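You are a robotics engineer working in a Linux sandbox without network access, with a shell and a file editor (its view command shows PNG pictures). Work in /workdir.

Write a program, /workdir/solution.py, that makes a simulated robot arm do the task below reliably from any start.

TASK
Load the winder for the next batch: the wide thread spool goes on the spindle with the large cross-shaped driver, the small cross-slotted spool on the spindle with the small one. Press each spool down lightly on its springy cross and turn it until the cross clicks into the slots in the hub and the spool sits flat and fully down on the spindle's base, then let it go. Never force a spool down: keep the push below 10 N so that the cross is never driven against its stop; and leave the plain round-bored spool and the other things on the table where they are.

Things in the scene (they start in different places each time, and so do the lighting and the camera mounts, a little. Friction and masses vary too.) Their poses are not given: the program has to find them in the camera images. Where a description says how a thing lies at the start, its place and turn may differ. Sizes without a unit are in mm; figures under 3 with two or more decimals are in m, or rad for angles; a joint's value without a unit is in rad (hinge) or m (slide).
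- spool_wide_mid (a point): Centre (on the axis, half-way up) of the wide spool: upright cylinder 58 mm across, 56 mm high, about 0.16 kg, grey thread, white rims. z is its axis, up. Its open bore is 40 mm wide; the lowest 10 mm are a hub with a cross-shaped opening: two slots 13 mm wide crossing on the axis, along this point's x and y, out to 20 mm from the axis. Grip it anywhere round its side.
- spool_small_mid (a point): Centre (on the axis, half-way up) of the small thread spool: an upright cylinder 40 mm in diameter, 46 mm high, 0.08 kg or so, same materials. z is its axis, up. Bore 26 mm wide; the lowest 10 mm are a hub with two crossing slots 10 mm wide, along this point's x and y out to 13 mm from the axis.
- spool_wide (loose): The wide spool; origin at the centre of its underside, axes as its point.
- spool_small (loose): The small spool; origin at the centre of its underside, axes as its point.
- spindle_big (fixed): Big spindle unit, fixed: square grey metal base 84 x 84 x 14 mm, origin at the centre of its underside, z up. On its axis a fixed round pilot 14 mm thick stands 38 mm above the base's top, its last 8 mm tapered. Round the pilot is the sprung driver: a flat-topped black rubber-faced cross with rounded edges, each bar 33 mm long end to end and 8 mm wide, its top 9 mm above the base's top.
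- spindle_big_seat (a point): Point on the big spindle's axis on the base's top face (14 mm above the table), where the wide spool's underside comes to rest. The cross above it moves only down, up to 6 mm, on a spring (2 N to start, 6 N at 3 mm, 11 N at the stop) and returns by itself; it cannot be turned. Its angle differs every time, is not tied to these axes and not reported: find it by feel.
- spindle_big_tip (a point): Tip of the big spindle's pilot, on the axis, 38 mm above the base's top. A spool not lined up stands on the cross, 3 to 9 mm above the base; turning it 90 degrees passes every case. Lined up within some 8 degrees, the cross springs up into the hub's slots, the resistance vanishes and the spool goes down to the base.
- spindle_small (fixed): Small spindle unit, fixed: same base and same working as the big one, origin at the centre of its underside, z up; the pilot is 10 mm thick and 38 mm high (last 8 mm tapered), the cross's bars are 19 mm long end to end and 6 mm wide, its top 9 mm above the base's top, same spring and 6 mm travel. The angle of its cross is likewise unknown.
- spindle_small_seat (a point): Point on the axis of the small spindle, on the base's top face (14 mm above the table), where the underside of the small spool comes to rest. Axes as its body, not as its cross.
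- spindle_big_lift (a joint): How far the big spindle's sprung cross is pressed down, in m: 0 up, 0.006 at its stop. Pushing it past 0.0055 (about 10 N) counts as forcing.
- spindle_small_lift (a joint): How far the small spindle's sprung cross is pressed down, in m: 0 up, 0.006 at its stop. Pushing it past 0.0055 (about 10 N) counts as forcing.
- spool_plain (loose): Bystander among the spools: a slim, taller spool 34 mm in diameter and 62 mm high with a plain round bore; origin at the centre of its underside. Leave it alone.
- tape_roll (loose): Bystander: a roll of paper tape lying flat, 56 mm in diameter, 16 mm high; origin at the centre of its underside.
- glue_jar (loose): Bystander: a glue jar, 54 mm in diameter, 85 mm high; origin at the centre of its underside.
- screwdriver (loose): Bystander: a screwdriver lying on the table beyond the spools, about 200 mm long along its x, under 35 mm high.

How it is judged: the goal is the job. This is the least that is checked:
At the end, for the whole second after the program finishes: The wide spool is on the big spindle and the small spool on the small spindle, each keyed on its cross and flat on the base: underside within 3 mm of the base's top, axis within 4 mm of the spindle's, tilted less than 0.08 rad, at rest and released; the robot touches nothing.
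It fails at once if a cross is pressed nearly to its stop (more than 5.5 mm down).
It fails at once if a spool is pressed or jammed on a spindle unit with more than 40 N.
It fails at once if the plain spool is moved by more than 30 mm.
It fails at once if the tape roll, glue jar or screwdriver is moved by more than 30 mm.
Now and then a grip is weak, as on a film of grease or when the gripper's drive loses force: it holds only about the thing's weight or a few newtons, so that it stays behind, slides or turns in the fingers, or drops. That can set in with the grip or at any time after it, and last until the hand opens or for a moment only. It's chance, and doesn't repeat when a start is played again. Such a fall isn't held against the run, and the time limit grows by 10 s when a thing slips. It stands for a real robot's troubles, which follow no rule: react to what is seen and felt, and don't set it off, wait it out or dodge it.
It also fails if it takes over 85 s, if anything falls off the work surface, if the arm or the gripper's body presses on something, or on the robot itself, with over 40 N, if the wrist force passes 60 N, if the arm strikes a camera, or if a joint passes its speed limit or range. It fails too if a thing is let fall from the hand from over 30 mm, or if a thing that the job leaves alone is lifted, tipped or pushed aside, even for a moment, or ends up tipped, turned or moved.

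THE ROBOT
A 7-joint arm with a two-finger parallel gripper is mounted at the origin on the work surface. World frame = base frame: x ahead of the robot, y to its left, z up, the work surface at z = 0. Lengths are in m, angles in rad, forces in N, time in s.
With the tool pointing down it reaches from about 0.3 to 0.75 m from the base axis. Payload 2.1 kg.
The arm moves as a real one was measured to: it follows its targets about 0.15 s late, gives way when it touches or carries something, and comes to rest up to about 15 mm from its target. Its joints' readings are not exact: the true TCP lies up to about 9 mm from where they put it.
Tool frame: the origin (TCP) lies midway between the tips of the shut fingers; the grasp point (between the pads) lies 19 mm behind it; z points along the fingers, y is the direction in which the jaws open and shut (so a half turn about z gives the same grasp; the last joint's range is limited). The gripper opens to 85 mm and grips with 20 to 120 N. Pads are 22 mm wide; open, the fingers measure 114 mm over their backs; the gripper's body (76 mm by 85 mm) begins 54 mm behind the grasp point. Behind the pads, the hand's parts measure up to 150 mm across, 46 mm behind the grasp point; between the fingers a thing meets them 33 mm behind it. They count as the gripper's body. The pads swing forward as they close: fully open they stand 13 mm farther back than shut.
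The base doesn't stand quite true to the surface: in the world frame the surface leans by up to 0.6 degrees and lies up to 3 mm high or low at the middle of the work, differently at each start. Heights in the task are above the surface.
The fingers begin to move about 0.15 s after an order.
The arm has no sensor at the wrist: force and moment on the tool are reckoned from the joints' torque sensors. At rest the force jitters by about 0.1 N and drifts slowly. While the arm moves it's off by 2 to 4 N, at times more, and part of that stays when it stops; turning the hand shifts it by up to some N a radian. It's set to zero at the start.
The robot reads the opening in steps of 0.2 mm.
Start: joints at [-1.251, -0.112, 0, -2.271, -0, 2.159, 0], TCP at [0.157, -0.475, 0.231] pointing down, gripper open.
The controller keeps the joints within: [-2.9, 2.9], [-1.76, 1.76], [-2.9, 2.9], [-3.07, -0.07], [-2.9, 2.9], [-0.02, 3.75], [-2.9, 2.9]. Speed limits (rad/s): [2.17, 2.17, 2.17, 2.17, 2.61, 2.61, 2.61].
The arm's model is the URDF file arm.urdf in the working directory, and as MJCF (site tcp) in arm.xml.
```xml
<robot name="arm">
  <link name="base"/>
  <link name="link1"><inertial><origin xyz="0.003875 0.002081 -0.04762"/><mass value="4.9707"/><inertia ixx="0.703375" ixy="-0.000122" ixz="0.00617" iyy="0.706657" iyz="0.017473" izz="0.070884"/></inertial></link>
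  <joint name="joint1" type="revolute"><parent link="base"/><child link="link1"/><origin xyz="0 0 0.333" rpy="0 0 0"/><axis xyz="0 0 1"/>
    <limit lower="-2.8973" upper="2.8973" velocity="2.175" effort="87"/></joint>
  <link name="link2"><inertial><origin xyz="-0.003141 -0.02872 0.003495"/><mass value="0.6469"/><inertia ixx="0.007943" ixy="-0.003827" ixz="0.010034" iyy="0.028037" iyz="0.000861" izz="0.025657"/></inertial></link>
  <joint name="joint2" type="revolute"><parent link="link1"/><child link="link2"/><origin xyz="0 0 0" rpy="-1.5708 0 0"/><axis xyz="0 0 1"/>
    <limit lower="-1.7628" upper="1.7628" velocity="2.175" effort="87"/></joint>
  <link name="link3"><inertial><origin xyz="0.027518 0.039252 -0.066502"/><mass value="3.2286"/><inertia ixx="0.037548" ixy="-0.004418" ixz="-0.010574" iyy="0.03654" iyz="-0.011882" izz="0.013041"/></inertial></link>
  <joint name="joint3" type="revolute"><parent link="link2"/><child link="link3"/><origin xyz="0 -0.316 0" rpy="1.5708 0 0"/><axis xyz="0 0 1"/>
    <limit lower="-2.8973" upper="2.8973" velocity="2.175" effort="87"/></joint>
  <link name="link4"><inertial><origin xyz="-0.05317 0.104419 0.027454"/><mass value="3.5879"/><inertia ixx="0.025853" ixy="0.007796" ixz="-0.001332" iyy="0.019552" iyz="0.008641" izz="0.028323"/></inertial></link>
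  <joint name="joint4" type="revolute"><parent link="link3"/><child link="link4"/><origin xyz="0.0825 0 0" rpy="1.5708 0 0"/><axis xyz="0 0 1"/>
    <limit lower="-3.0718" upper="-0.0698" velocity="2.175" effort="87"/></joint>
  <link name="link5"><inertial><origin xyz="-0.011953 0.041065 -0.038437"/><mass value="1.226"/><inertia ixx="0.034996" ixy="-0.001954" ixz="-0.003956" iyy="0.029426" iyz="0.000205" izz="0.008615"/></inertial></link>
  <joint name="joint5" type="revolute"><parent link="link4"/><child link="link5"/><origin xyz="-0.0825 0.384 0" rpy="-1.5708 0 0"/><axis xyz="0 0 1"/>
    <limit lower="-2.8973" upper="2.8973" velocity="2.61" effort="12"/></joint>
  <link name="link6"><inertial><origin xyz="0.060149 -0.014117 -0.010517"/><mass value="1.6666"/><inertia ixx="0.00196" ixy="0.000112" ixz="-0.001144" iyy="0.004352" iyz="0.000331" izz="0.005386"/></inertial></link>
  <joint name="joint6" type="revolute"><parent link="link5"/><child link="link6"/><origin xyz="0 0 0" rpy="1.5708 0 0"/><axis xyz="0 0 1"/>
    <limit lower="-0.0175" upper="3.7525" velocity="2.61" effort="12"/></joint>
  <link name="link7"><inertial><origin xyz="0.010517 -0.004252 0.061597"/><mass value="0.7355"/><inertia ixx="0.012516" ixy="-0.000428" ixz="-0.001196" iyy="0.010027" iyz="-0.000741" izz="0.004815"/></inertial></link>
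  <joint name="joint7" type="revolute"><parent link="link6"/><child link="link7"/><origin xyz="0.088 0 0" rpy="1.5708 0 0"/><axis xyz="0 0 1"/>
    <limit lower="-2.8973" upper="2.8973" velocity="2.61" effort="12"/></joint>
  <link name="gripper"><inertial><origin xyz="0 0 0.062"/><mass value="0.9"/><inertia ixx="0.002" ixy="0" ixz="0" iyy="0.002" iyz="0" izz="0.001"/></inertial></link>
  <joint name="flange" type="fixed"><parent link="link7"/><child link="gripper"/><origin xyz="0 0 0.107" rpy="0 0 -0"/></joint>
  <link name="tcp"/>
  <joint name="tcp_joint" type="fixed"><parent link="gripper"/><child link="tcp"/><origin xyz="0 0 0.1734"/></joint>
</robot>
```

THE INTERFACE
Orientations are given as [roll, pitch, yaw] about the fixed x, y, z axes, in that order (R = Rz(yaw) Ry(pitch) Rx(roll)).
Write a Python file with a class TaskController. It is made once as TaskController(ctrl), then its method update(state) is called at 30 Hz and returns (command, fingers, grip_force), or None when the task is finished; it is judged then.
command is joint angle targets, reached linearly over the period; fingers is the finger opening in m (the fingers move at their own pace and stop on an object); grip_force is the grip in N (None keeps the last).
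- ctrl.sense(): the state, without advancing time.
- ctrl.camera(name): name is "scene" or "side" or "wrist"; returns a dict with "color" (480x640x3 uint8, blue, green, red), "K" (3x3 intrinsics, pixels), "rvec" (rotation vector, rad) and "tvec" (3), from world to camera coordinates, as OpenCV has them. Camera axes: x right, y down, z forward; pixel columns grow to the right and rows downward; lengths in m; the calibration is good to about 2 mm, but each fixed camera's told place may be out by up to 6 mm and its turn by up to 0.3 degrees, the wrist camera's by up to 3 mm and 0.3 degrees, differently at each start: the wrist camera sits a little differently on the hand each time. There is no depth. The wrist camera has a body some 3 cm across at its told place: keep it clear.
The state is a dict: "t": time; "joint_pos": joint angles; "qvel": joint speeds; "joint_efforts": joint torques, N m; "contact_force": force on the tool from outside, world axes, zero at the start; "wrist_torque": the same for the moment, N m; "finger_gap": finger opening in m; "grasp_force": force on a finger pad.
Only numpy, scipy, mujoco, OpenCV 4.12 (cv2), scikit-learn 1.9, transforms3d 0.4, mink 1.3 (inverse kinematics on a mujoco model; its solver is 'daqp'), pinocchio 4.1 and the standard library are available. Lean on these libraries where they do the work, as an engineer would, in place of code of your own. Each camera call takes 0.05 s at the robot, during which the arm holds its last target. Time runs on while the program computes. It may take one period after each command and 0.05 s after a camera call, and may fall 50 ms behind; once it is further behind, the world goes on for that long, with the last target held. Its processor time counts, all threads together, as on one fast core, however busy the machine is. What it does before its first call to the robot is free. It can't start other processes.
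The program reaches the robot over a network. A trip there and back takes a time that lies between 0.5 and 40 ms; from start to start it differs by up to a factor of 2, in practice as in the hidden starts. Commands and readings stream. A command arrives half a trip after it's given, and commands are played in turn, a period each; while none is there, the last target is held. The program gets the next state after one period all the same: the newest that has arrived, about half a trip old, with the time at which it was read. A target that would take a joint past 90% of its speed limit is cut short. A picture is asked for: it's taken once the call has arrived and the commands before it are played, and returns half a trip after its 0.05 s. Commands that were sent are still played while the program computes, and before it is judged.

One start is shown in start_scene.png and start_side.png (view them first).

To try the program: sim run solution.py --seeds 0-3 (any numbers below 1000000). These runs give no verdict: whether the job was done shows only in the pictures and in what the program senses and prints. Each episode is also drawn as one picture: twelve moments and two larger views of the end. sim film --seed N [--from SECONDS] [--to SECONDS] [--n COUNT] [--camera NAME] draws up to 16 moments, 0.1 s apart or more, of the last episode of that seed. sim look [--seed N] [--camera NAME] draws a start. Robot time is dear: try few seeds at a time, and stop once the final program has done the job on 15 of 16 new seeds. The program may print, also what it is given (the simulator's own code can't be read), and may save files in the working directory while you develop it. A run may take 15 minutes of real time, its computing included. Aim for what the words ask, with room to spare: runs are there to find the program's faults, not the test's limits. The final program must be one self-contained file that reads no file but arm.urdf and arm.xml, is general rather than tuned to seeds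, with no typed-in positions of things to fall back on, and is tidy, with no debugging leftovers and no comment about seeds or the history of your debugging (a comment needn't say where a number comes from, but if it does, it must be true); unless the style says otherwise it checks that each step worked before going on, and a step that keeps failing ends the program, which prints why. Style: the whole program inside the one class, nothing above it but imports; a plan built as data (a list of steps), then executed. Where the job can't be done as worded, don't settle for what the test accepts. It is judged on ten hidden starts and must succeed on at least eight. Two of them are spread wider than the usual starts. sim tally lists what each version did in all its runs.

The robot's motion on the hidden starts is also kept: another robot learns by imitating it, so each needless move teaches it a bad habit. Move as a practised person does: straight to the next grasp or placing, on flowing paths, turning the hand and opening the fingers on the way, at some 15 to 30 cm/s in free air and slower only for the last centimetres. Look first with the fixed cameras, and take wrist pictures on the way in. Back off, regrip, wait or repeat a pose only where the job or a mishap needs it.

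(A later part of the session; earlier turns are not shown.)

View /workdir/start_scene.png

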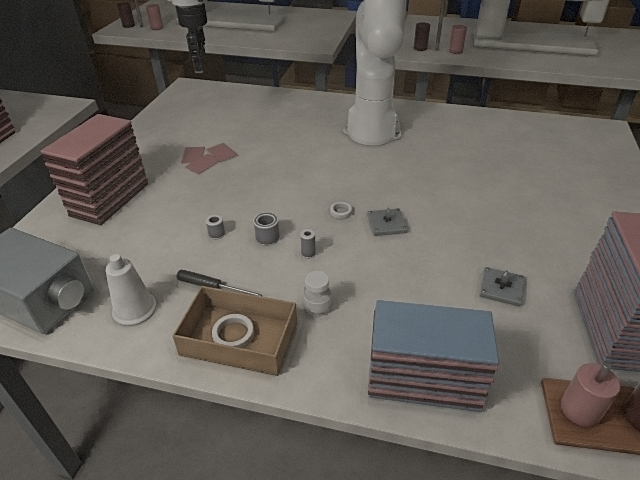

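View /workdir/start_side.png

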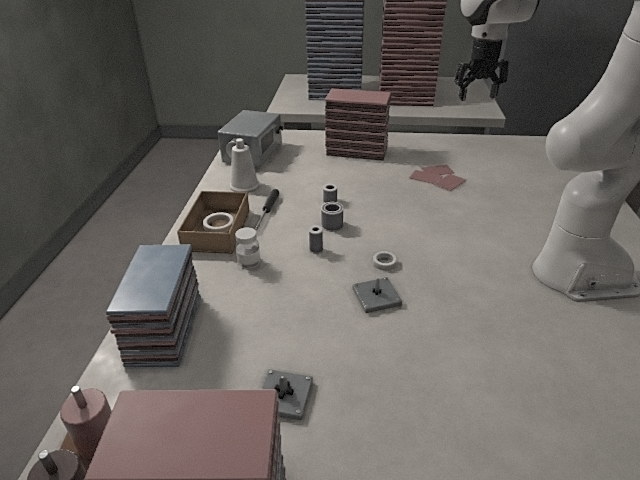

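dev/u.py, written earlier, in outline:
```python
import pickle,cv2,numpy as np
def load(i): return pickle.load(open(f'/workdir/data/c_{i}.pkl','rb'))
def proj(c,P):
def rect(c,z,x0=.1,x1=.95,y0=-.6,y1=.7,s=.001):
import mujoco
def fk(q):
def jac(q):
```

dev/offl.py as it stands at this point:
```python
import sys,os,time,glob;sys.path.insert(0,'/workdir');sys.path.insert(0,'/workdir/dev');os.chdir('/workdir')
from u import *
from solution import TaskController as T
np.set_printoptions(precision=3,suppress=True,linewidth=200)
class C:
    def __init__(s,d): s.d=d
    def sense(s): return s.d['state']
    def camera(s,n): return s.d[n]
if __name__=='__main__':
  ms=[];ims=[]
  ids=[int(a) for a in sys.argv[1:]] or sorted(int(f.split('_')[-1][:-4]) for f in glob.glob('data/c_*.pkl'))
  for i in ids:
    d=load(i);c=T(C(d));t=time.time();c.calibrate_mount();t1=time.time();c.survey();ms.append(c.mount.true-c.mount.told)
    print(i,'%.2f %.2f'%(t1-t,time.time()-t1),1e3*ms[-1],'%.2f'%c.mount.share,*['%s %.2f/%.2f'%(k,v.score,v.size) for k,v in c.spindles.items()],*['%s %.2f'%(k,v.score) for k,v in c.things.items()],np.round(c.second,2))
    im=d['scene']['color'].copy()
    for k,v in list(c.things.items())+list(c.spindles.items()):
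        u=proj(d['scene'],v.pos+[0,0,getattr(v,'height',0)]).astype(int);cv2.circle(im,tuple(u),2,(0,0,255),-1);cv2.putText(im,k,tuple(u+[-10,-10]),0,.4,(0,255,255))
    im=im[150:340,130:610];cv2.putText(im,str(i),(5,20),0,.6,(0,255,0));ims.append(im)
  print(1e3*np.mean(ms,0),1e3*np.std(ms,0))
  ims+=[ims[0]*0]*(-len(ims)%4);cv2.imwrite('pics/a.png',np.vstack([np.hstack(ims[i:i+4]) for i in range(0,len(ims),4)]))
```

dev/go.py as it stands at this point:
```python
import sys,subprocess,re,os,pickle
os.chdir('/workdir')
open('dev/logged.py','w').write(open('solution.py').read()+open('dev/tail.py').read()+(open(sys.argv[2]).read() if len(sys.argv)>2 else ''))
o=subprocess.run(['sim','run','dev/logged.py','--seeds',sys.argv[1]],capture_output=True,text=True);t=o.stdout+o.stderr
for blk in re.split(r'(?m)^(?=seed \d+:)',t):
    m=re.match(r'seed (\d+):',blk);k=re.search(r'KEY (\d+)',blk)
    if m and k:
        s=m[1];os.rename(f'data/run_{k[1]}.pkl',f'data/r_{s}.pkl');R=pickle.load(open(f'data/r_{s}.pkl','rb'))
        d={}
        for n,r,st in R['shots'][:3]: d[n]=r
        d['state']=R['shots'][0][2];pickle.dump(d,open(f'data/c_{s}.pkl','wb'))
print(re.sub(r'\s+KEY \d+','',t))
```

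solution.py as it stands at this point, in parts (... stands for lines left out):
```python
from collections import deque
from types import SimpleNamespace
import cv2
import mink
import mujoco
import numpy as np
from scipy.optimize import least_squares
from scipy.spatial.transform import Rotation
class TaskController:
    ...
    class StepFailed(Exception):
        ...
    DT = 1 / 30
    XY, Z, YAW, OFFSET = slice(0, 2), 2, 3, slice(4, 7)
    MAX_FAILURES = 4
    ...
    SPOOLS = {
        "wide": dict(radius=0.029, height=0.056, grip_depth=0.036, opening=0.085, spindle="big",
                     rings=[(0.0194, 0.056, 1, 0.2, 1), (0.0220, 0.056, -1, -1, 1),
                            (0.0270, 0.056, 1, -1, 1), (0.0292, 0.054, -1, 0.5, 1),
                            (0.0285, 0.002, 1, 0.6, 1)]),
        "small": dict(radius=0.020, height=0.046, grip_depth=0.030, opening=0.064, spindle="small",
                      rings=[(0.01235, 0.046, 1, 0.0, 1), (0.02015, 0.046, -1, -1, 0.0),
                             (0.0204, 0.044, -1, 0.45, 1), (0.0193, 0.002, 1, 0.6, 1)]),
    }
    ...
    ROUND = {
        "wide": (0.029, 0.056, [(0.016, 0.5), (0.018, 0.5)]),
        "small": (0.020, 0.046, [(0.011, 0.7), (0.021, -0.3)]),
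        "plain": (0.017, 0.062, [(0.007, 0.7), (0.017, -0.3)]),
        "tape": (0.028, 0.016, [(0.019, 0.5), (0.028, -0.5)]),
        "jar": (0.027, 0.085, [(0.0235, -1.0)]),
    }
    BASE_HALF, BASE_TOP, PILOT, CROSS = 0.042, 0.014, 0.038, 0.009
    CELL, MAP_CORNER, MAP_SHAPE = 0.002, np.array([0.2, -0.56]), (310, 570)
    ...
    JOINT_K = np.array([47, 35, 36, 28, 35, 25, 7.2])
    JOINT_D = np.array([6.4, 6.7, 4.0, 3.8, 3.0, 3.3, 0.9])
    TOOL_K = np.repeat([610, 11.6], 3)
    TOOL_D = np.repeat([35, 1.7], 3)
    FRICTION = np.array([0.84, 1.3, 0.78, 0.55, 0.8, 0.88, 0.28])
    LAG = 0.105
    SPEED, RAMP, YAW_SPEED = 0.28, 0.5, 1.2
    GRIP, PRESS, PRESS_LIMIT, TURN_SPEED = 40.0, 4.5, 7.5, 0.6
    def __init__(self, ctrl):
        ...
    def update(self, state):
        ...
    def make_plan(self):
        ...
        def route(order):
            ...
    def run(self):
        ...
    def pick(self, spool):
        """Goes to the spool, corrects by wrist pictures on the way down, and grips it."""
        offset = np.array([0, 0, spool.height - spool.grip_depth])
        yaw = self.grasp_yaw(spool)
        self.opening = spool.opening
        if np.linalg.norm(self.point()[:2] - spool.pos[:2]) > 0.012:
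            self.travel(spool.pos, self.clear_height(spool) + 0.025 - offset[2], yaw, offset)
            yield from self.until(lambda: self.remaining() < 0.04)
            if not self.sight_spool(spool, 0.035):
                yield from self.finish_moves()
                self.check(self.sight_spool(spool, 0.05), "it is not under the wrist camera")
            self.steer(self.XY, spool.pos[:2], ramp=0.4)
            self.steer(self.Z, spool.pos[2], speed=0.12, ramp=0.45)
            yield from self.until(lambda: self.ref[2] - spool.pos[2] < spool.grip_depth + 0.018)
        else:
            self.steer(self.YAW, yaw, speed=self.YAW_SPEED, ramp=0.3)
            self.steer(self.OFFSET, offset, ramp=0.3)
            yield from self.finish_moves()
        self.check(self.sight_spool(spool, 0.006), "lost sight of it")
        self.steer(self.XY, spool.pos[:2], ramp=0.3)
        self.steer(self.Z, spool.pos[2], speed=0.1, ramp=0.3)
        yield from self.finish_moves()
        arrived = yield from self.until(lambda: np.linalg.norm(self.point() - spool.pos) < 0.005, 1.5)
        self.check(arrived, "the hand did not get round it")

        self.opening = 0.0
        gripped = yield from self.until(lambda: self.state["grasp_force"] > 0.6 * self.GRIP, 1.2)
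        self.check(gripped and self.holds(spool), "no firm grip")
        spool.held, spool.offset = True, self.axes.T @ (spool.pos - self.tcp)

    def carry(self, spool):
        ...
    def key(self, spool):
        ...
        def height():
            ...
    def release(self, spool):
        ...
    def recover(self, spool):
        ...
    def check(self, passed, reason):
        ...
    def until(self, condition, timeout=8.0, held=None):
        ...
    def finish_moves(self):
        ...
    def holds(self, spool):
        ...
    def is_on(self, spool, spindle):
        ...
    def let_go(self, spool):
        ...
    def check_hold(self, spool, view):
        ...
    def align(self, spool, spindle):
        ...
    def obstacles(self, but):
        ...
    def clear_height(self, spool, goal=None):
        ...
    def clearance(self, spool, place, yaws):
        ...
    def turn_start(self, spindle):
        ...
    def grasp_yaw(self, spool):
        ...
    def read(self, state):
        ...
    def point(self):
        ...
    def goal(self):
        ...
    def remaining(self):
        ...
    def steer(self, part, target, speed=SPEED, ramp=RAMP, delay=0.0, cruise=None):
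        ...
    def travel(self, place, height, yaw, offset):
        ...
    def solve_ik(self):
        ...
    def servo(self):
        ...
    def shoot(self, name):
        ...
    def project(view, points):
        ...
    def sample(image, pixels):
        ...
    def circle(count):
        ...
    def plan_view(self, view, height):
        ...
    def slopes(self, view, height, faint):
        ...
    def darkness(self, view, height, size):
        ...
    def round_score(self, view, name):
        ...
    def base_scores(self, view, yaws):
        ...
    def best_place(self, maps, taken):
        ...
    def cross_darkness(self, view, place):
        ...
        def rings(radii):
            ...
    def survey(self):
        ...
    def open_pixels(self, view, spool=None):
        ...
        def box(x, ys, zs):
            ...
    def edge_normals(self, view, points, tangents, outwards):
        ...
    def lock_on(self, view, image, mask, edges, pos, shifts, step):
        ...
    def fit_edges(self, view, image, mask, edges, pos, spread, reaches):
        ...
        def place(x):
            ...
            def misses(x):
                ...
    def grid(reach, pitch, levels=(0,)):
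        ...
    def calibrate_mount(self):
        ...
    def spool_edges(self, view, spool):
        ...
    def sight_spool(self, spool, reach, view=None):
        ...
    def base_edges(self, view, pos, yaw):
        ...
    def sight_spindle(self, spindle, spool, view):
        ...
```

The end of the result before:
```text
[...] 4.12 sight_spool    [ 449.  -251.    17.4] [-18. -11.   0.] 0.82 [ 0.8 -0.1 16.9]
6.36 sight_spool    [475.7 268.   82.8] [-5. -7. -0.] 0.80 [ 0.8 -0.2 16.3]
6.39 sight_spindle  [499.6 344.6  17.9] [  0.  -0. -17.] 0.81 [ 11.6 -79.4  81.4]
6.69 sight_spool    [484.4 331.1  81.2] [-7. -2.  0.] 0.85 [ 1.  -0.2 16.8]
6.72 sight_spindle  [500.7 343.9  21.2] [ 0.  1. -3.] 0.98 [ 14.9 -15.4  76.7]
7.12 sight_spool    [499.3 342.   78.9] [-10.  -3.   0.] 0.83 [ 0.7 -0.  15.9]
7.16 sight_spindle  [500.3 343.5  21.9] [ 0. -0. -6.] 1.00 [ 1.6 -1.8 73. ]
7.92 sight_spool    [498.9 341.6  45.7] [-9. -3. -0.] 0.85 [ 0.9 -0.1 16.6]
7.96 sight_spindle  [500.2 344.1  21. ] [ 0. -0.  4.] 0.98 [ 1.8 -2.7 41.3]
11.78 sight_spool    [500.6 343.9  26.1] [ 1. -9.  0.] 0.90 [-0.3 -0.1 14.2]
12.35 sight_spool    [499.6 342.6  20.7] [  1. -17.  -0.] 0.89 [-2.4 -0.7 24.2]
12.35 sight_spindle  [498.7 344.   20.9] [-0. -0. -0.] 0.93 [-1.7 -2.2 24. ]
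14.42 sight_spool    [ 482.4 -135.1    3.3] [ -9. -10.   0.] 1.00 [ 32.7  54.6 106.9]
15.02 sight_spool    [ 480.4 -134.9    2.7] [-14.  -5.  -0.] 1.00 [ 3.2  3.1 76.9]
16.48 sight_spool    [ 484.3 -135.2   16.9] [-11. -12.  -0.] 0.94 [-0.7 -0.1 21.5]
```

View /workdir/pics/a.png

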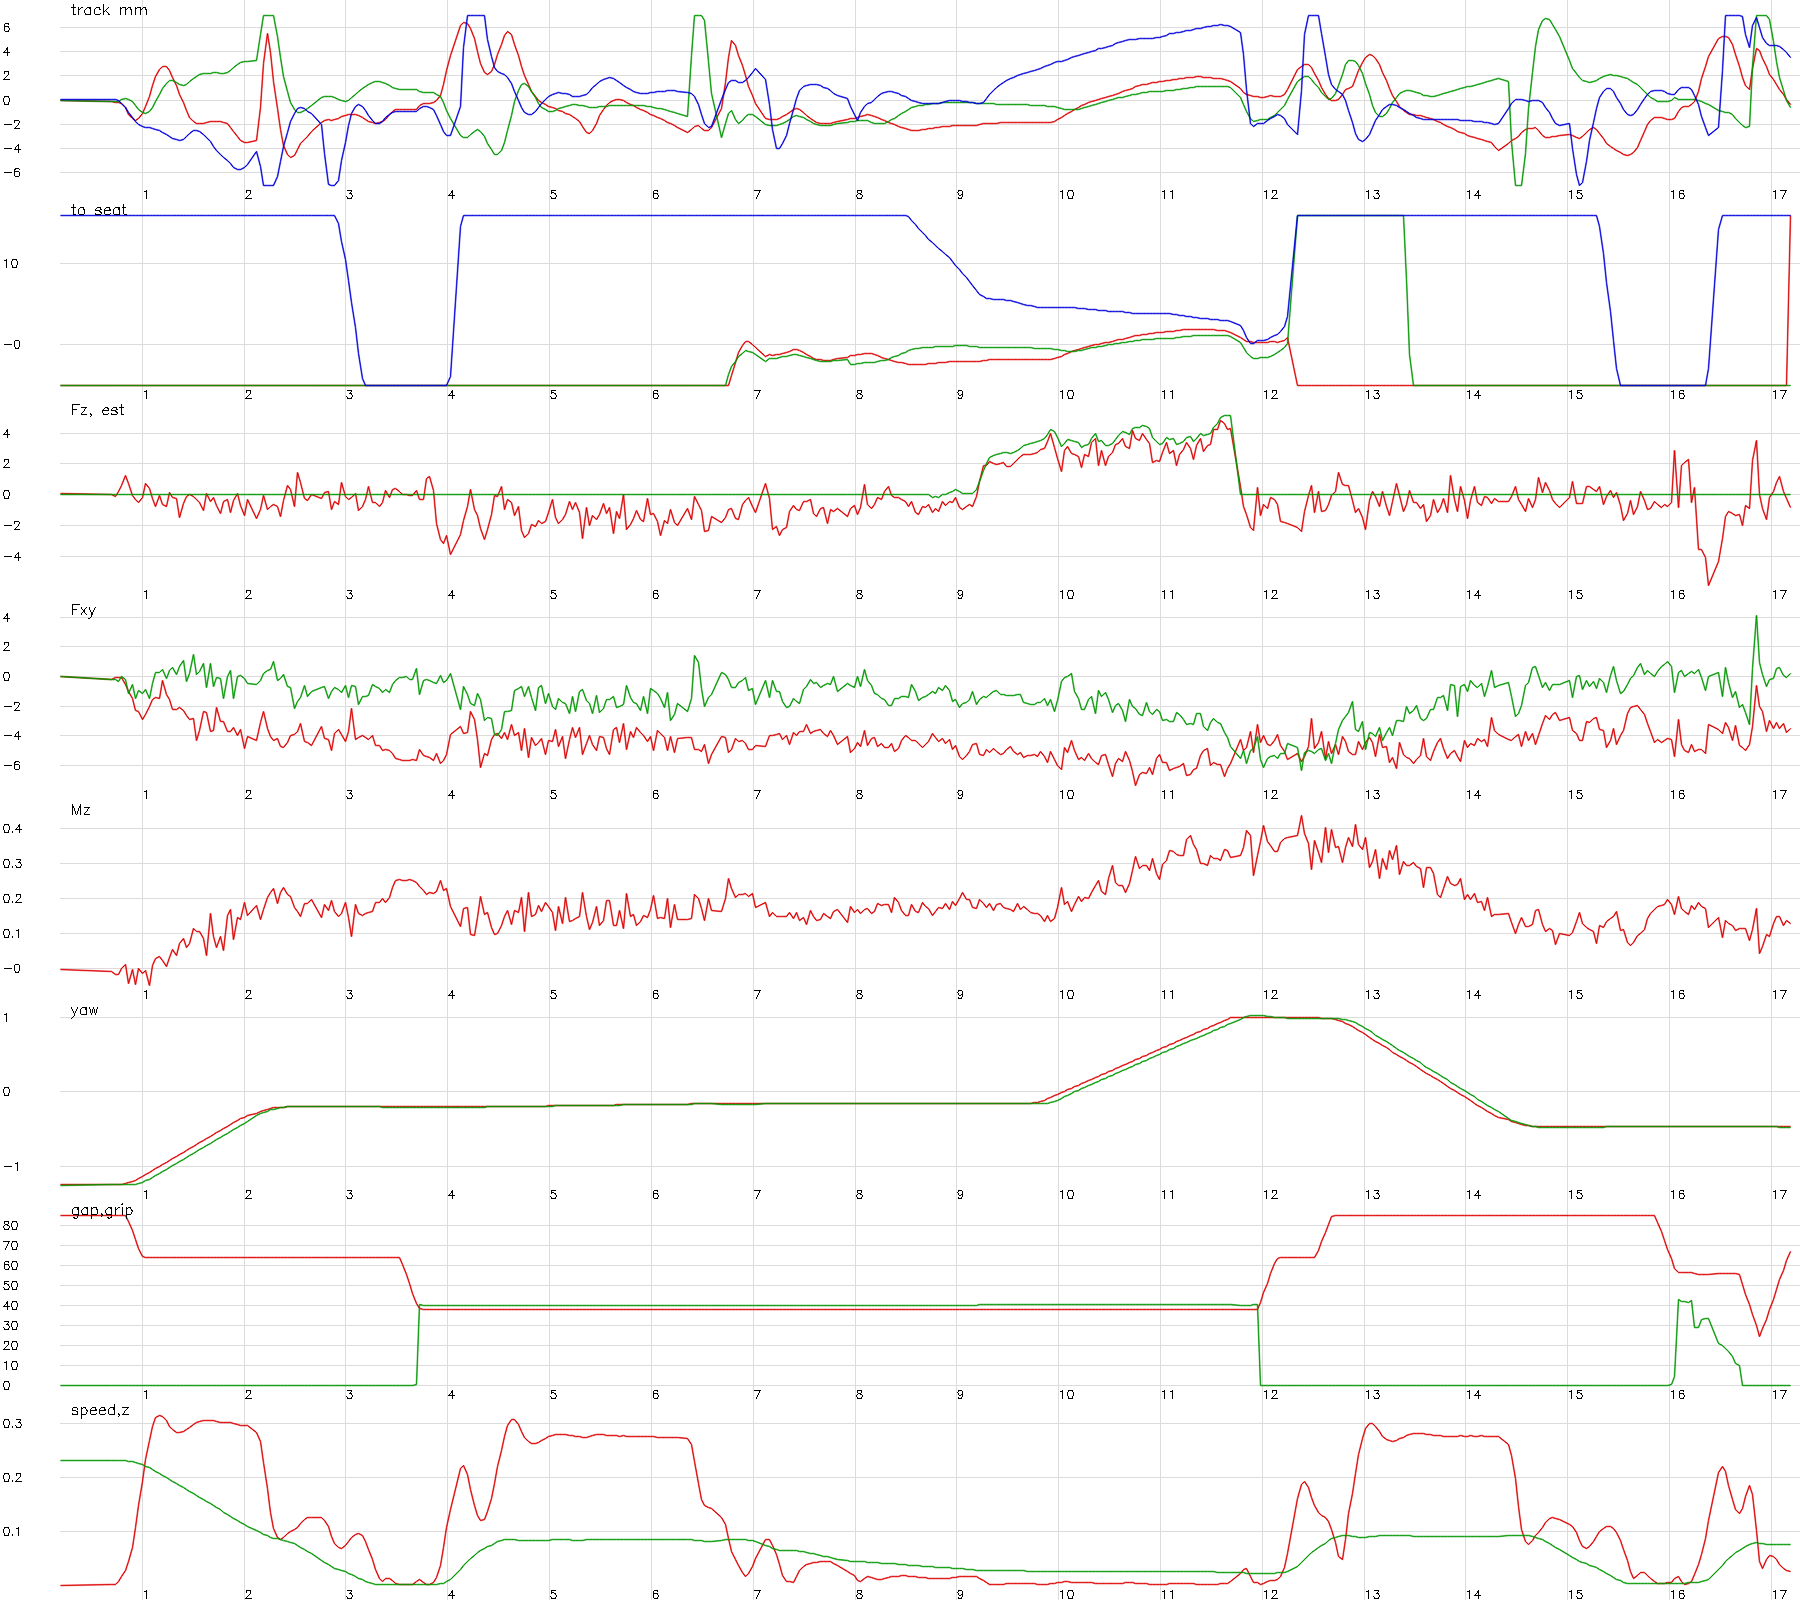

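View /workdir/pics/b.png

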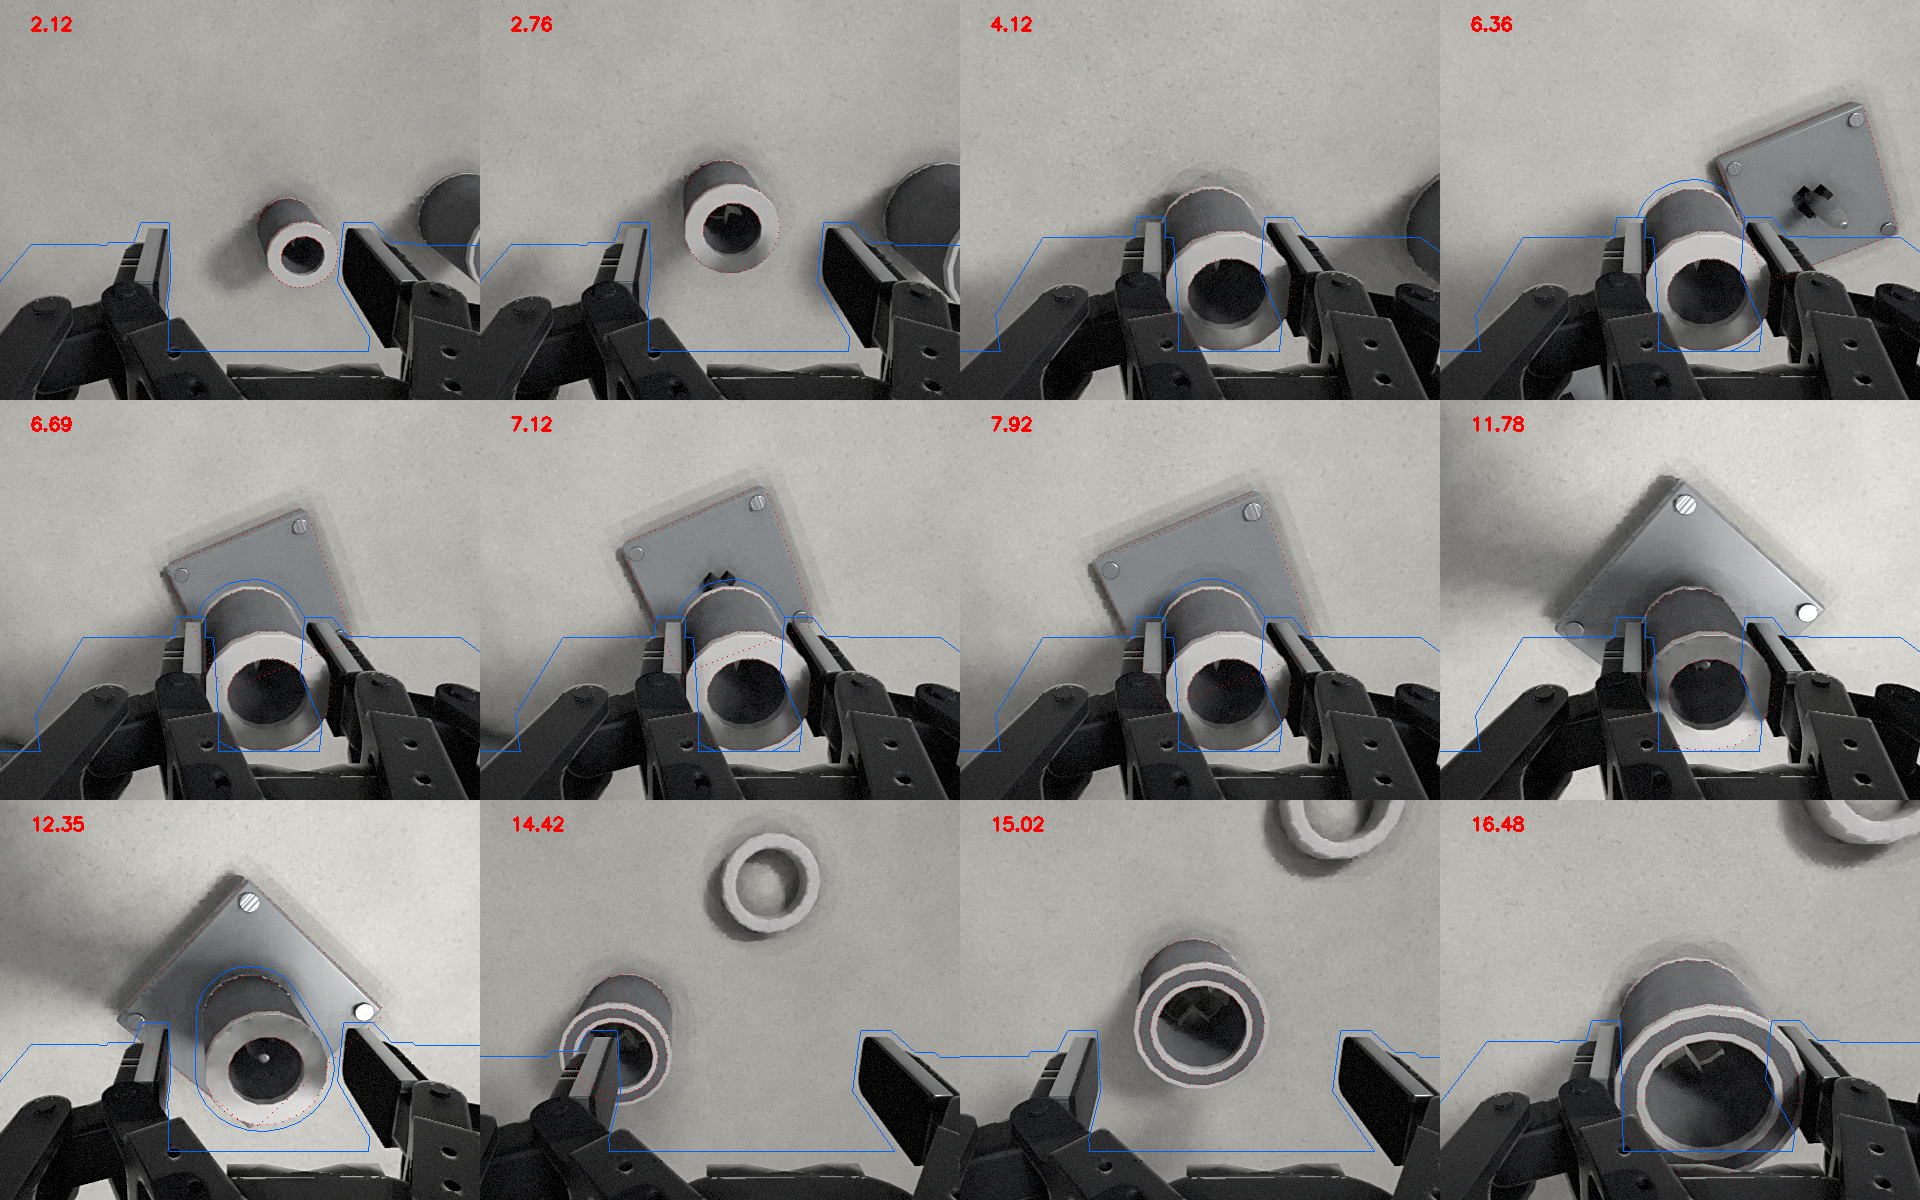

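```bash
cd /workdir; sim film --seed 0 --from 15.9 --to 17.4 --camera wrist; python - <<'E'
import pickle,numpy as np
R=pickle.load(open('data/r_0.pkl','rb'))
for l in R['L']:
    if 15.9<l['t']<17 or (9<l['t']<12.1 and int(l['t']*30)%4==0): print('%.2f gap %.1f f %.1f z %.1f'%(l['t'],l['finger_gap']*1e3,l['grasp_force'],l['point'][2]*1e3),l['contact_force'].round(1))
E
ls pics
```

```text
picture: /workdir/pics/part_0_0.png
9.09 gap 37.9 f 40.2 z 29.3 [-5.4 -1.7 -0.8]
9.22 gap 37.9 f 40.3 z 27.2 [-5.3 -1.5  0.9]
9.36 gap 37.9 f 40.3 z 26.6 [-4.9 -1.   2. ]
9.49 gap 37.9 f 40.3 z 26.5 [-4.9 -1.3  1.8]
9.62 gap 37.9 f 40.3 z 26.1 [-5.1 -1.2  2.4]
9.76 gap 37.9 f 40.4 z 25.7 [-5.3 -1.9  2.7]
9.89 gap 37.9 f 40.4 z 25.6 [-5.8 -2.   3.5]
10.03 gap 37.9 f 40.4 z 25.6 [-6.3 -0.3  1.5]
10.16 gap 37.9 f 40.4 z 25.6 [-5.  -1.   2.6]
10.29 gap 37.9 f 40.4 z 25.4 [-5.2 -1.5  2.5]
10.43 gap 37.9 f 40.4 z 25.2 [-5.3 -1.3  2.9]
10.56 gap 37.9 f 40.4 z 25.1 [-5.9 -2.   3.2]
10.69 gap 37.9 f 40.4 z 24.9 [-5.7 -1.6  3. ]
10.82 gap 37.9 f 40.4 z 24.9 [-6.5 -2.7  4. ]
10.96 gap 37.9 f 40.4 z 24.8 [-5.5 -2.3  2.2]
11.09 gap 37.9 f 40.4 z 24.8 [-6.3 -3.   2.7]
11.22 gap 37.9 f 40.4 z 24.5 [-5.9 -2.9  2.9]
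11.36 gap 37.9 f 40.5 z 24.3 [-6.2 -2.5  3.2]
11.49 gap 37.9 f 40.5 z 24.1 [-6.  -3.1  3.2]
11.62 gap 37.9 f 40.5 z 24.0 [-6.7 -3.8  4.6]
11.88 gap 37.9 f 40.2 z 21.2 [-3.7 -5.  -2.1]
12.02 gap 46.2 f 0.0 z 21.5 [-4.  -6.2 -0.6]
15.92 gap 77.2 f 0.0 z 3.4 [-4.5  0.7 -0.8]
15.95 gap 72.8 f 0.0 z 3.3 [-4.3  0.8 -0.7]
15.98 gap 68.2 f 0.0 z 3.2 [-4.2  1.  -0.8]
16.02 gap 63.5 f 0.0 z 3.1 [-4.2  0.7 -0.5]
16.05 gap 58.5 f 4.3 z 3.1 [-5.4 -1.1  2.9]
16.08 gap 56.7 f 42.8 z 3.6 [-2.9  0.3 -0.8]
16.12 gap 56.6 f 41.8 z 3.7 [-4.6  0.4  1.9]
16.15 gap 56.4 f 41.7 z 3.7 [-5.   0.   2.1]
16.18 gap 56.4 f 41.7 z 3.7 [-5.1  0.2  2.3]
16.22 gap 56.4 f 42.4 z 3.8 [-4.6  0.3 -0.5]
16.25 gap 56.1 f 29.1 z 3.9 [-5.1  0.2  0.5]
16.28 gap 55.8 f 28.8 z 4.5 [-4.9  0.5 -3.5]
16.32 gap 55.8 f 33.1 z 5.6 [-4.9 -0.  -3.5]
16.35 gap 55.8 f 33.3 z 7.7 [-5.2 -0.9 -4.1]
16.38 gap 55.8 f 33.3 z 11.0 [-3.3 -0.  -5.9]
16.48 gap 56.1 f 20.7 z 28.2 [-3.5  0.3 -4.3]
16.52 gap 56.1 f 19.7 z 35.5 [-3.8 -1.3 -2.9]
16.55 gap 56.1 f 18.4 z 42.9 [-3.1  0.6 -1.4]
16.58 gap 56.1 f 16.7 z 49.5 [-3.5 -0.4 -1.1]
16.62 gap 56.1 f 14.4 z 55.2 [-4.3 -1.4 -1.2]
16.65 gap 56.1 f 10.9 z 60.0 [-3.3 -1.  -1.3]
16.68 gap 55.6 f 9.8 z 64.2 [-4.6 -2.1 -1.3]
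16.72 gap 50.7 f 0.0 z 68.1 [-4.8 -1.9 -2. ]
16.75 gap 45.6 f 0.0 z 71.7 [-5.  -2.4 -0.7]
16.78 gap 40.5 f 0.0 z 74.9 [-4.6 -3.3 -0.9]
16.82 gap 35.3 f 0.0 z 77.4 [-3.4  0.5  2.2]
16.85 gap 29.8 f 0.0 z 78.0 [-0.6  4.2  3.5]
16.88 gap 24.6 f 0.0 z 77.2 [-2.  1.  0.]
16.92 gap 28.2 f 0.0 z 76.3 [-2.4  0.2 -0.9]
16.95 gap 33.0 f 0.0 z 75.9 [-3.7 -0.7 -1.6]
16.98 gap 37.9 f 0.0 z 75.7 [-3.  -0.2 -0.2]
a.png
all_scene.png
all_side.png
b.png
c.png
film_13_0.png
film_14_0.png
film_15_0.png
look_1.png
look_2.png
part_0_0.png
```

View /workdir/pics/part_0_0.png

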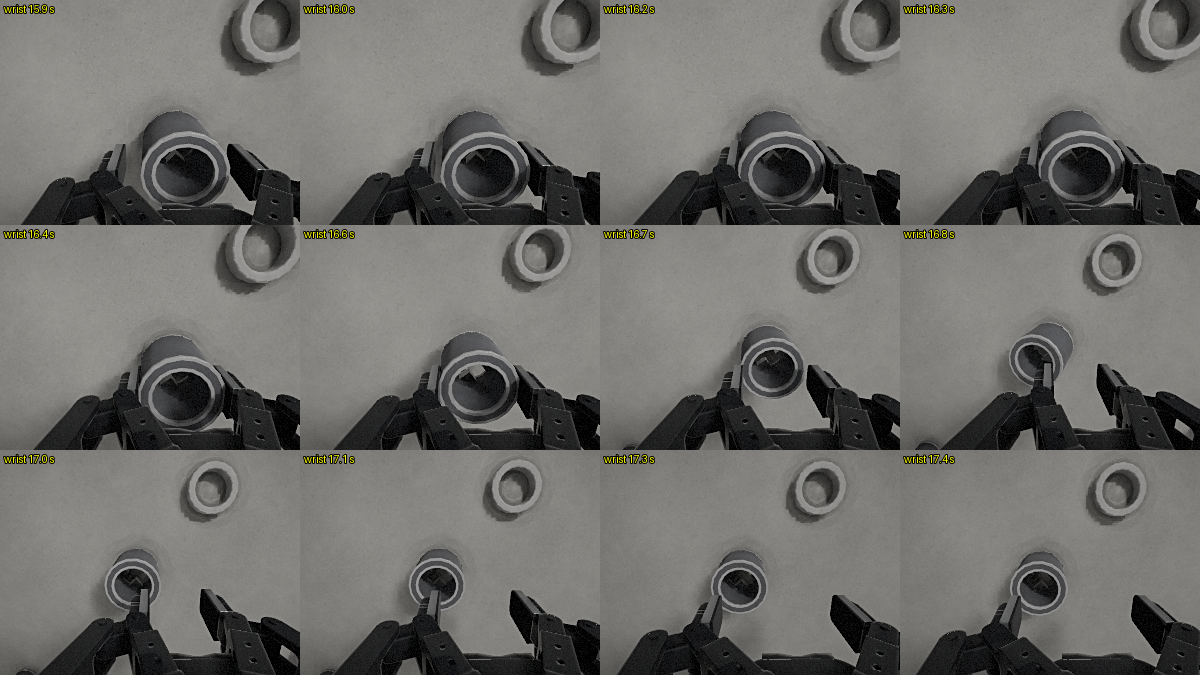

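```bash
cd /workdir/dev; cat > fit3.py <<'E'
from u import *
import sys
np.set_printoptions(precision=3,suppress=True,linewidth=200)
h=1/180
def prep(L,t0,t1,load=None):
    L=[l for l in L if l['cmd'] is not None];t=np.array([l['t'] for l in L]);q=np.array([l['joint_pos'] for l in L]);c=np.array([l['cmd'] for l in L])
    ct=[];cq=[]
    for i in range(len(t)):
        s=t[i] if i==len(t)-1 or t[i+1]-t[i]<.05 or load is not None else t[i+1]-1/30
        ct+=[s+1e-5,s+1/30];cq+=[c[max(i-1,0)],c[i]]
    T=np.arange(t0,t1,h);Q=np.array([np.interp(T,t,q[:,j]) for j in range(7)]).T;V=np.gradient(Q,h,axis=0);o=[]
    for tt,a,b in zip(T,Q,V):
        J=jac(a);M.opt.gravity[2]=-9.81;D.qvel[:]=0;mujoco.mj_forward(M,D);g=D.qfrc_bias.copy();M.opt.gravity[2]=0;D.qvel[:]=b;mujoco.mj_forward(M,D);m=np.zeros((7,7))
        for j in range(7): mujoco.mj_mulM(M,D,m[j],np.eye(7)[j])
        w=sum(w for a0,a1,w in (load or []) if a0<tt<a1)
        o.append((m,J[:3].T@J[:3],J[3:].T@J[3:],D.qfrc_bias+J[2]*w,g,J[2]))
    return T,Q,V,np.maximum.accumulate(ct),np.array(cq),o
def sim(X,S):
    T,Q,V,ct,cq,o=S;B=len(X);E=np.exp(X[:,:26]);Kq,Dq,F=E[:,:7],E[:,7:14],E[:,14:21];kx,kr,dx,dr,dl=E[:,21:26].T
    bias=X[:,26:33]*.5;fl=X[:,33:40]*np.array([0,.03,.1,.03,.1,.2,0]);w=X[:,40]*2
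    U=np.stack([np.array([np.interp(T-d,ct,cq[:,j]) for j in range(7)]).T for d in dl],1)
    x=np.tile(Q[0],(B,1));v=np.tile(V[0],(B,1));f=np.zeros((B,7));out=np.zeros((len(T),B,7));I=np.eye(7)
    for k in range(len(T)):
        m,Jp,Jr,C,g,Jz=o[k];out[k]=x;e=U[k]-x;Fk=np.maximum(F+fl*abs(g),.01)
        tau=Kq*e+kx[:,None]*(e@Jp)+kr[:,None]*(e@Jr)-C-bias-w[:,None]*Jz
        W=np.linalg.inv(m+h*(Dq[:,:,None]*I+dx[:,None,None]*Jp+dr[:,None,None]*Jr));v=np.einsum('bij,bj->bi',W,v@m+h*(tau+f))
        for it in range(4):
            for j in range(7):
                n=np.clip(f[:,j]-v[:,j]/(h*W[:,j,j]),-Fk[:,j],Fk[:,j]);v+=W[:,:,j]*(h*(n-f[:,j]))[:,None];f[:,j]=n
        x=x+h*v
    return (out-Q[:,None])[::6].transpose(1,0,2).reshape(B,-1)
def fit(SS,n=8):
    x0=np.r_[np.log(np.r_[47,35,36,28,35,25,7.2,6.4,6.7,4,3.8,3,3.3,.9,.84,1.3,.78,.55,.8,.88,.28,610,11.6,35,1.7,.074]),np.zeros(15)];x=x0.copy()
    for it in range(n):
        R=np.hstack([sim(np.vstack([x,x+.02*np.eye(41)]),S) for S in SS]);J=(R[1:]-R[0]).T/.02;lam=.015
        if it in(0,n-1): print('rms',np.std(R[0].reshape(-1,7),axis=0)*1e3)
        x=x-.8*np.linalg.solve(J.T@J+lam**2*np.eye(41),J.T@R[0]+lam**2*(x-x0)).clip(-.4,.4)
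    E=np.exp(x[:26]);print('K',E[:7],'D',E[7:14],'\nF',E[14:21],E[21:],'\nbias',x[26:33]*.5,'fl',x[33:40]*np.array([0,.03,.1,.03,.1,.2,0]),'w',x[40]*2)
if __name__=='__main__':
    A=prep(pickle.load(open('../data/exp1.pkl','rb'))[0],0.05,32);L=pickle.load(open('../data/r_0.pkl','rb'))['L']
    fit([A,prep(L,.7,7.6,[(3.9,99,.8)]),prep(L,12.2,16,[])])
E
time python fit3.py
```

```text
rms [1.198 2.595 1.175 3.077 2.886 2.427 1.966]
rms [1.095 1.51  1.052 2.139 0.208 1.37  0.404]
K [69.603 51.242 34.787 47.627 36.737 36.507 13.228] D [7.814 9.055 5.937 6.342 2.994 3.5   1.413] 
F [1.044 0.83  0.783 0.601 1.112 1.237 0.423] [634.957  15.199  26.375   2.064   0.087] 
bias [ 0.151 -0.654  0.009  0.269  0.314  0.074 -0.018] fl [0.    0.029 0.011 0.011 0.    0.022 0.   ] w 1.2937629200672172

real	0m20.780s
user	0m20.884s
sys	0m0.168s
```

```bash
cd /workdir/dev; sed -i 's/^h=1\/180/h=1\/180\nM.site_pos[0,2]=float(sys.argv[1])/' fit3.py; (python fit3.py 0.0 >/tmp/a & python fit3.py 0.08 > /tmp/b & python fit3.py -0.06 > /tmp/c; wait); cat /tmp/c /tmp/a /tmp/b
```

```text
rms [1.507 5.302 1.195 6.545 1.422 8.292 1.74 ]
rms [0.935 1.371 0.412 1.509 0.016 1.729 0.577]
K [45.281 35.068 42.102  9.225 30.662 17.613  6.33 ] D [6.253 5.56  4.845 5.553 3.002 1.231 0.789] 
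F [0.937 1.545 0.728 0.673 0.852 0.625 0.246] [768.188  10.019  44.528   1.39    0.076] 
bias [ 0.137 -0.552  0.092  0.067 -0.048 -0.016 -0.008] fl [ 0.     0.002 -0.034 -0.004  0.001 -0.002  0.   ] w 1.1868564489158029
rms [1.215 4.311 1.119 5.438 0.001 5.6   1.524]
rms [0.556 0.52  0.384 0.499 0.001 0.393 0.414]
K [41.846 28.793 42.117 24.595 35.    25.101  8.33 ] D [5.689 6.348 4.293 5.839 3.    2.176 1.013] 
F [0.915 1.047 0.778 0.708 0.8   0.808 0.331] [761.397  13.672  38.002   1.787   0.082] 
bias [ 0.111 -0.524  0.09   0.089  0.    -0.018 -0.013] fl [ 0.     0.017 -0.02  -0.     0.     0.008  0.   ] w 1.25136342925473
rms [1.017 3.158 1.147 4.034 0.001 2.446 1.489]
rms [0.625 1.045 0.751 1.283 0.088 0.918 0.355]
K [48.722 38.325 40.991 36.783 35.029 32.753 12.311] D [6.15  7.838 4.601 5.886 3.004 3.171 1.383] 
F [0.951 0.858 0.822 0.719 0.95  1.04  0.447] [716.513  17.717  31.563   2.31    0.086] 
bias [ 0.098 -0.574  0.058  0.165  0.061  0.011 -0.018] fl [0.    0.025 0.006 0.003 0.001 0.022 0.   ] w 1.3167762277951771
```

```bash
cd /workdir/dev; sed -i 's/np.r_\[47,35,36,28,35,25,7.2,6.4,6.7,4,3.8,3,3.3,.9,.84,1.3,.78,.55,.8,.88,.28,610,11.6,35,1.7,.074\]/np.r_[40,30,50,25,35,25,10,4,6,5,5,3,2,1,.9,1.5,.8,.7,.8,.8,.35,750,15,37,2,.08]/; s/;lam=.015/;lam=.015;J[:,:7]=0;J[:,21:23]=0;J[:,33:40]=0/' fit3.py; python fit3.py 0
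```

```text
rms [4.986 2.591 4.043 2.583 0.001 2.735 3.333]
rms [0.548 0.898 0.392 0.725 0.001 0.453 0.456]
K [40. 30. 50. 25. 35. 25. 10.] D [5.819 6.301 5.866 6.008 3.    2.154 1.192] 
F [0.965 1.651 0.823 0.693 0.8   0.851 0.375] [750.     15.     36.019   2.005   0.082] 
bias [ 0.079 -0.6    0.057  0.16   0.    -0.    -0.015] fl [0. 0. 0. 0. 0. 0. 0.] w 1.0868324605712452
```

```bash
cd /workdir/dev; cat > rings.py <<'E'
from offl import *
from types import SimpleNamespace as NS
RG={'wide':[(0.0194, 0.056, 1, 0.2, 1),(0.0194, 0.053, 1, -1,-.4), (0.0220, 0.056, -1, -1, 1),(0.0270, 0.056, 1, -1, 1), (0.0292, 0.056, -1, -1, 0),(0.0292, 0.053, -1, 0.5, 1),(0.0285, 0.002, 1, 0.6, 1)],
'small':[(0.01235, 0.046, 1, 0.0, 1),(0.01235, 0.043, 1, -1,-.4), (0.02015, 0.046, -1, -1, 0.1),(0.0202, 0.043, -1, 0.45, 1), (0.0193, 0.002, 1, 0.6, 1)]}
for s in sys.argv[1:]:
  R=pickle.load(open(f'data/r_{s}.pkl','rb'));c=T(C(load(s)));c.calibrate_mount()
  for f in R['F']:
    if f['who']!='sight_spool' or f['share']<.5: continue
    name=[l['loc'].get('name') for l in R['L'] if l['t']<f['t']-.01][-1]
    c.ctrl=C({'wrist':R['shots'][f['k']][1],'state':R['shots'][f['k']][2]});v=c.shoot('wrist')
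    mask=np.zeros((480,640),np.float32);mask[6:440,6:-6]=1
    if np.linalg.norm(v.tcp-f['pos'])>.04: mask=c.open_pixels(v)
    sp=NS(pos=f['pos'],rings=RG[name]);pos,turn,sh=c.fit_edges(v,v.grey,mask,c.spool_edges(v,sp),f['pos'],np.array([.005,.005,.005,.02,.02,1e-5]),(5,3,2));res=[]
    for r in RG[name]:
        P_,Tn,O=c.spool_edges(v,NS(pos=pos,rings=[r]));X=pos+P_@cv2.Rodrigues(turn)[0].T;px,n=c.edge_normals(v,X,Tn,O);st=np.arange(-3,3.1,.25);ln=px[:,None]+st[:,None]*n[:,None]
        rise=c.sample(v.grey,ln+.75*n[:,None])-c.sample(v.grey,ln-.75*n[:,None]);ok=(rise.max(1)>4)&(c.sample(mask,px[None])[0]>.9)
        res.append(r[2]*np.mean(st[rise.argmax(1)][ok].clip(-1.5,1.5)) if ok.sum()>3 else np.nan)
    print('%.2f'%f['t'],name,(1e3*pos).round(1),(1e3*v.axes.T@(pos-v.tcp)).round(1),(1e3*turn[:2]).round(),'%.2f'%sh,np.round(res,2))
E
python rings.py 0
```

```text
2.12 small [ 442.8 -249.2    1.6] [ 43.2 -38.  116.7] [-15.  -3.] 0.90 [ 0.1   1.16 -0.09 -0.47  0.38]
2.76 small [ 442.8 -248.8    2.9] [ 2.4 -0.9 64.7] [-17.  -3.] 0.80 [ 0.15  0.36 -0.33 -0.22  0.21]
4.12 small [ 448.1 -251.1   20.3] [-0.1  0.2 14. ] [-19. -19.] 0.74 [ 0.1   0.11 -0.89 -0.21  0.09]
6.36 small [474.9 267.7  84.8] [ 0.2  0.3 14.3] [ -9. -12.] 0.70 [ 0.11  0.14 -0.02 -0.38  0.16]
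6.69 small [483.6 330.8  83.6] [ 0.2  0.2 14.3] [-11.  -8.] 0.73 [ 0.1   0.21 -0.82 -0.41  0.05]
7.12 small [498.7 341.8  80.6] [ 0.2  0.3 14.2] [-12.  -7.] 0.76 [ 0.11  0.14 -0.48 -0.43  0.04]
7.92 small [498.1 341.4  48. ] [ 0.2  0.3 14.2] [-10.  -9.] 0.72 [ 0.11  0.1  -0.86 -0.4   0.05]
11.78 small [500.7 343.8  26.3] [-0.3  0.  14. ] [ -2. -11.] 0.86 [-0.08  0.25 -0.52 -0.26 -0.18]
12.35 small [499.7 342.5  20.7] [-2.4 -0.5 24.1] [ -1. -19.] 0.91 [ 0.09  0.39 -0.2  -0.12  0.21]
14.42 wide [ 482.3 -135.2    3.3] [ 32.6  54.6 106.9] [-9. -8.] 0.97 [ 0.09  1.42 -0.06  0.09 -0.16 -0.09  0.02]
15.02 wide [ 480.4 -134.9    2.6] [ 3.2  3.1 77. ] [-14.  -4.] 0.96 [ 0.21  0.87 -0.06  0.05 -0.45 -0.11  0.17]
16.48 wide [ 484.4 -135.4   17. ] [-0.6  0.  21.4] [-12. -12.] 0.88 [ 0.25  0.42 -0.22  0.02 -0.81 -0.17  0.16]
```

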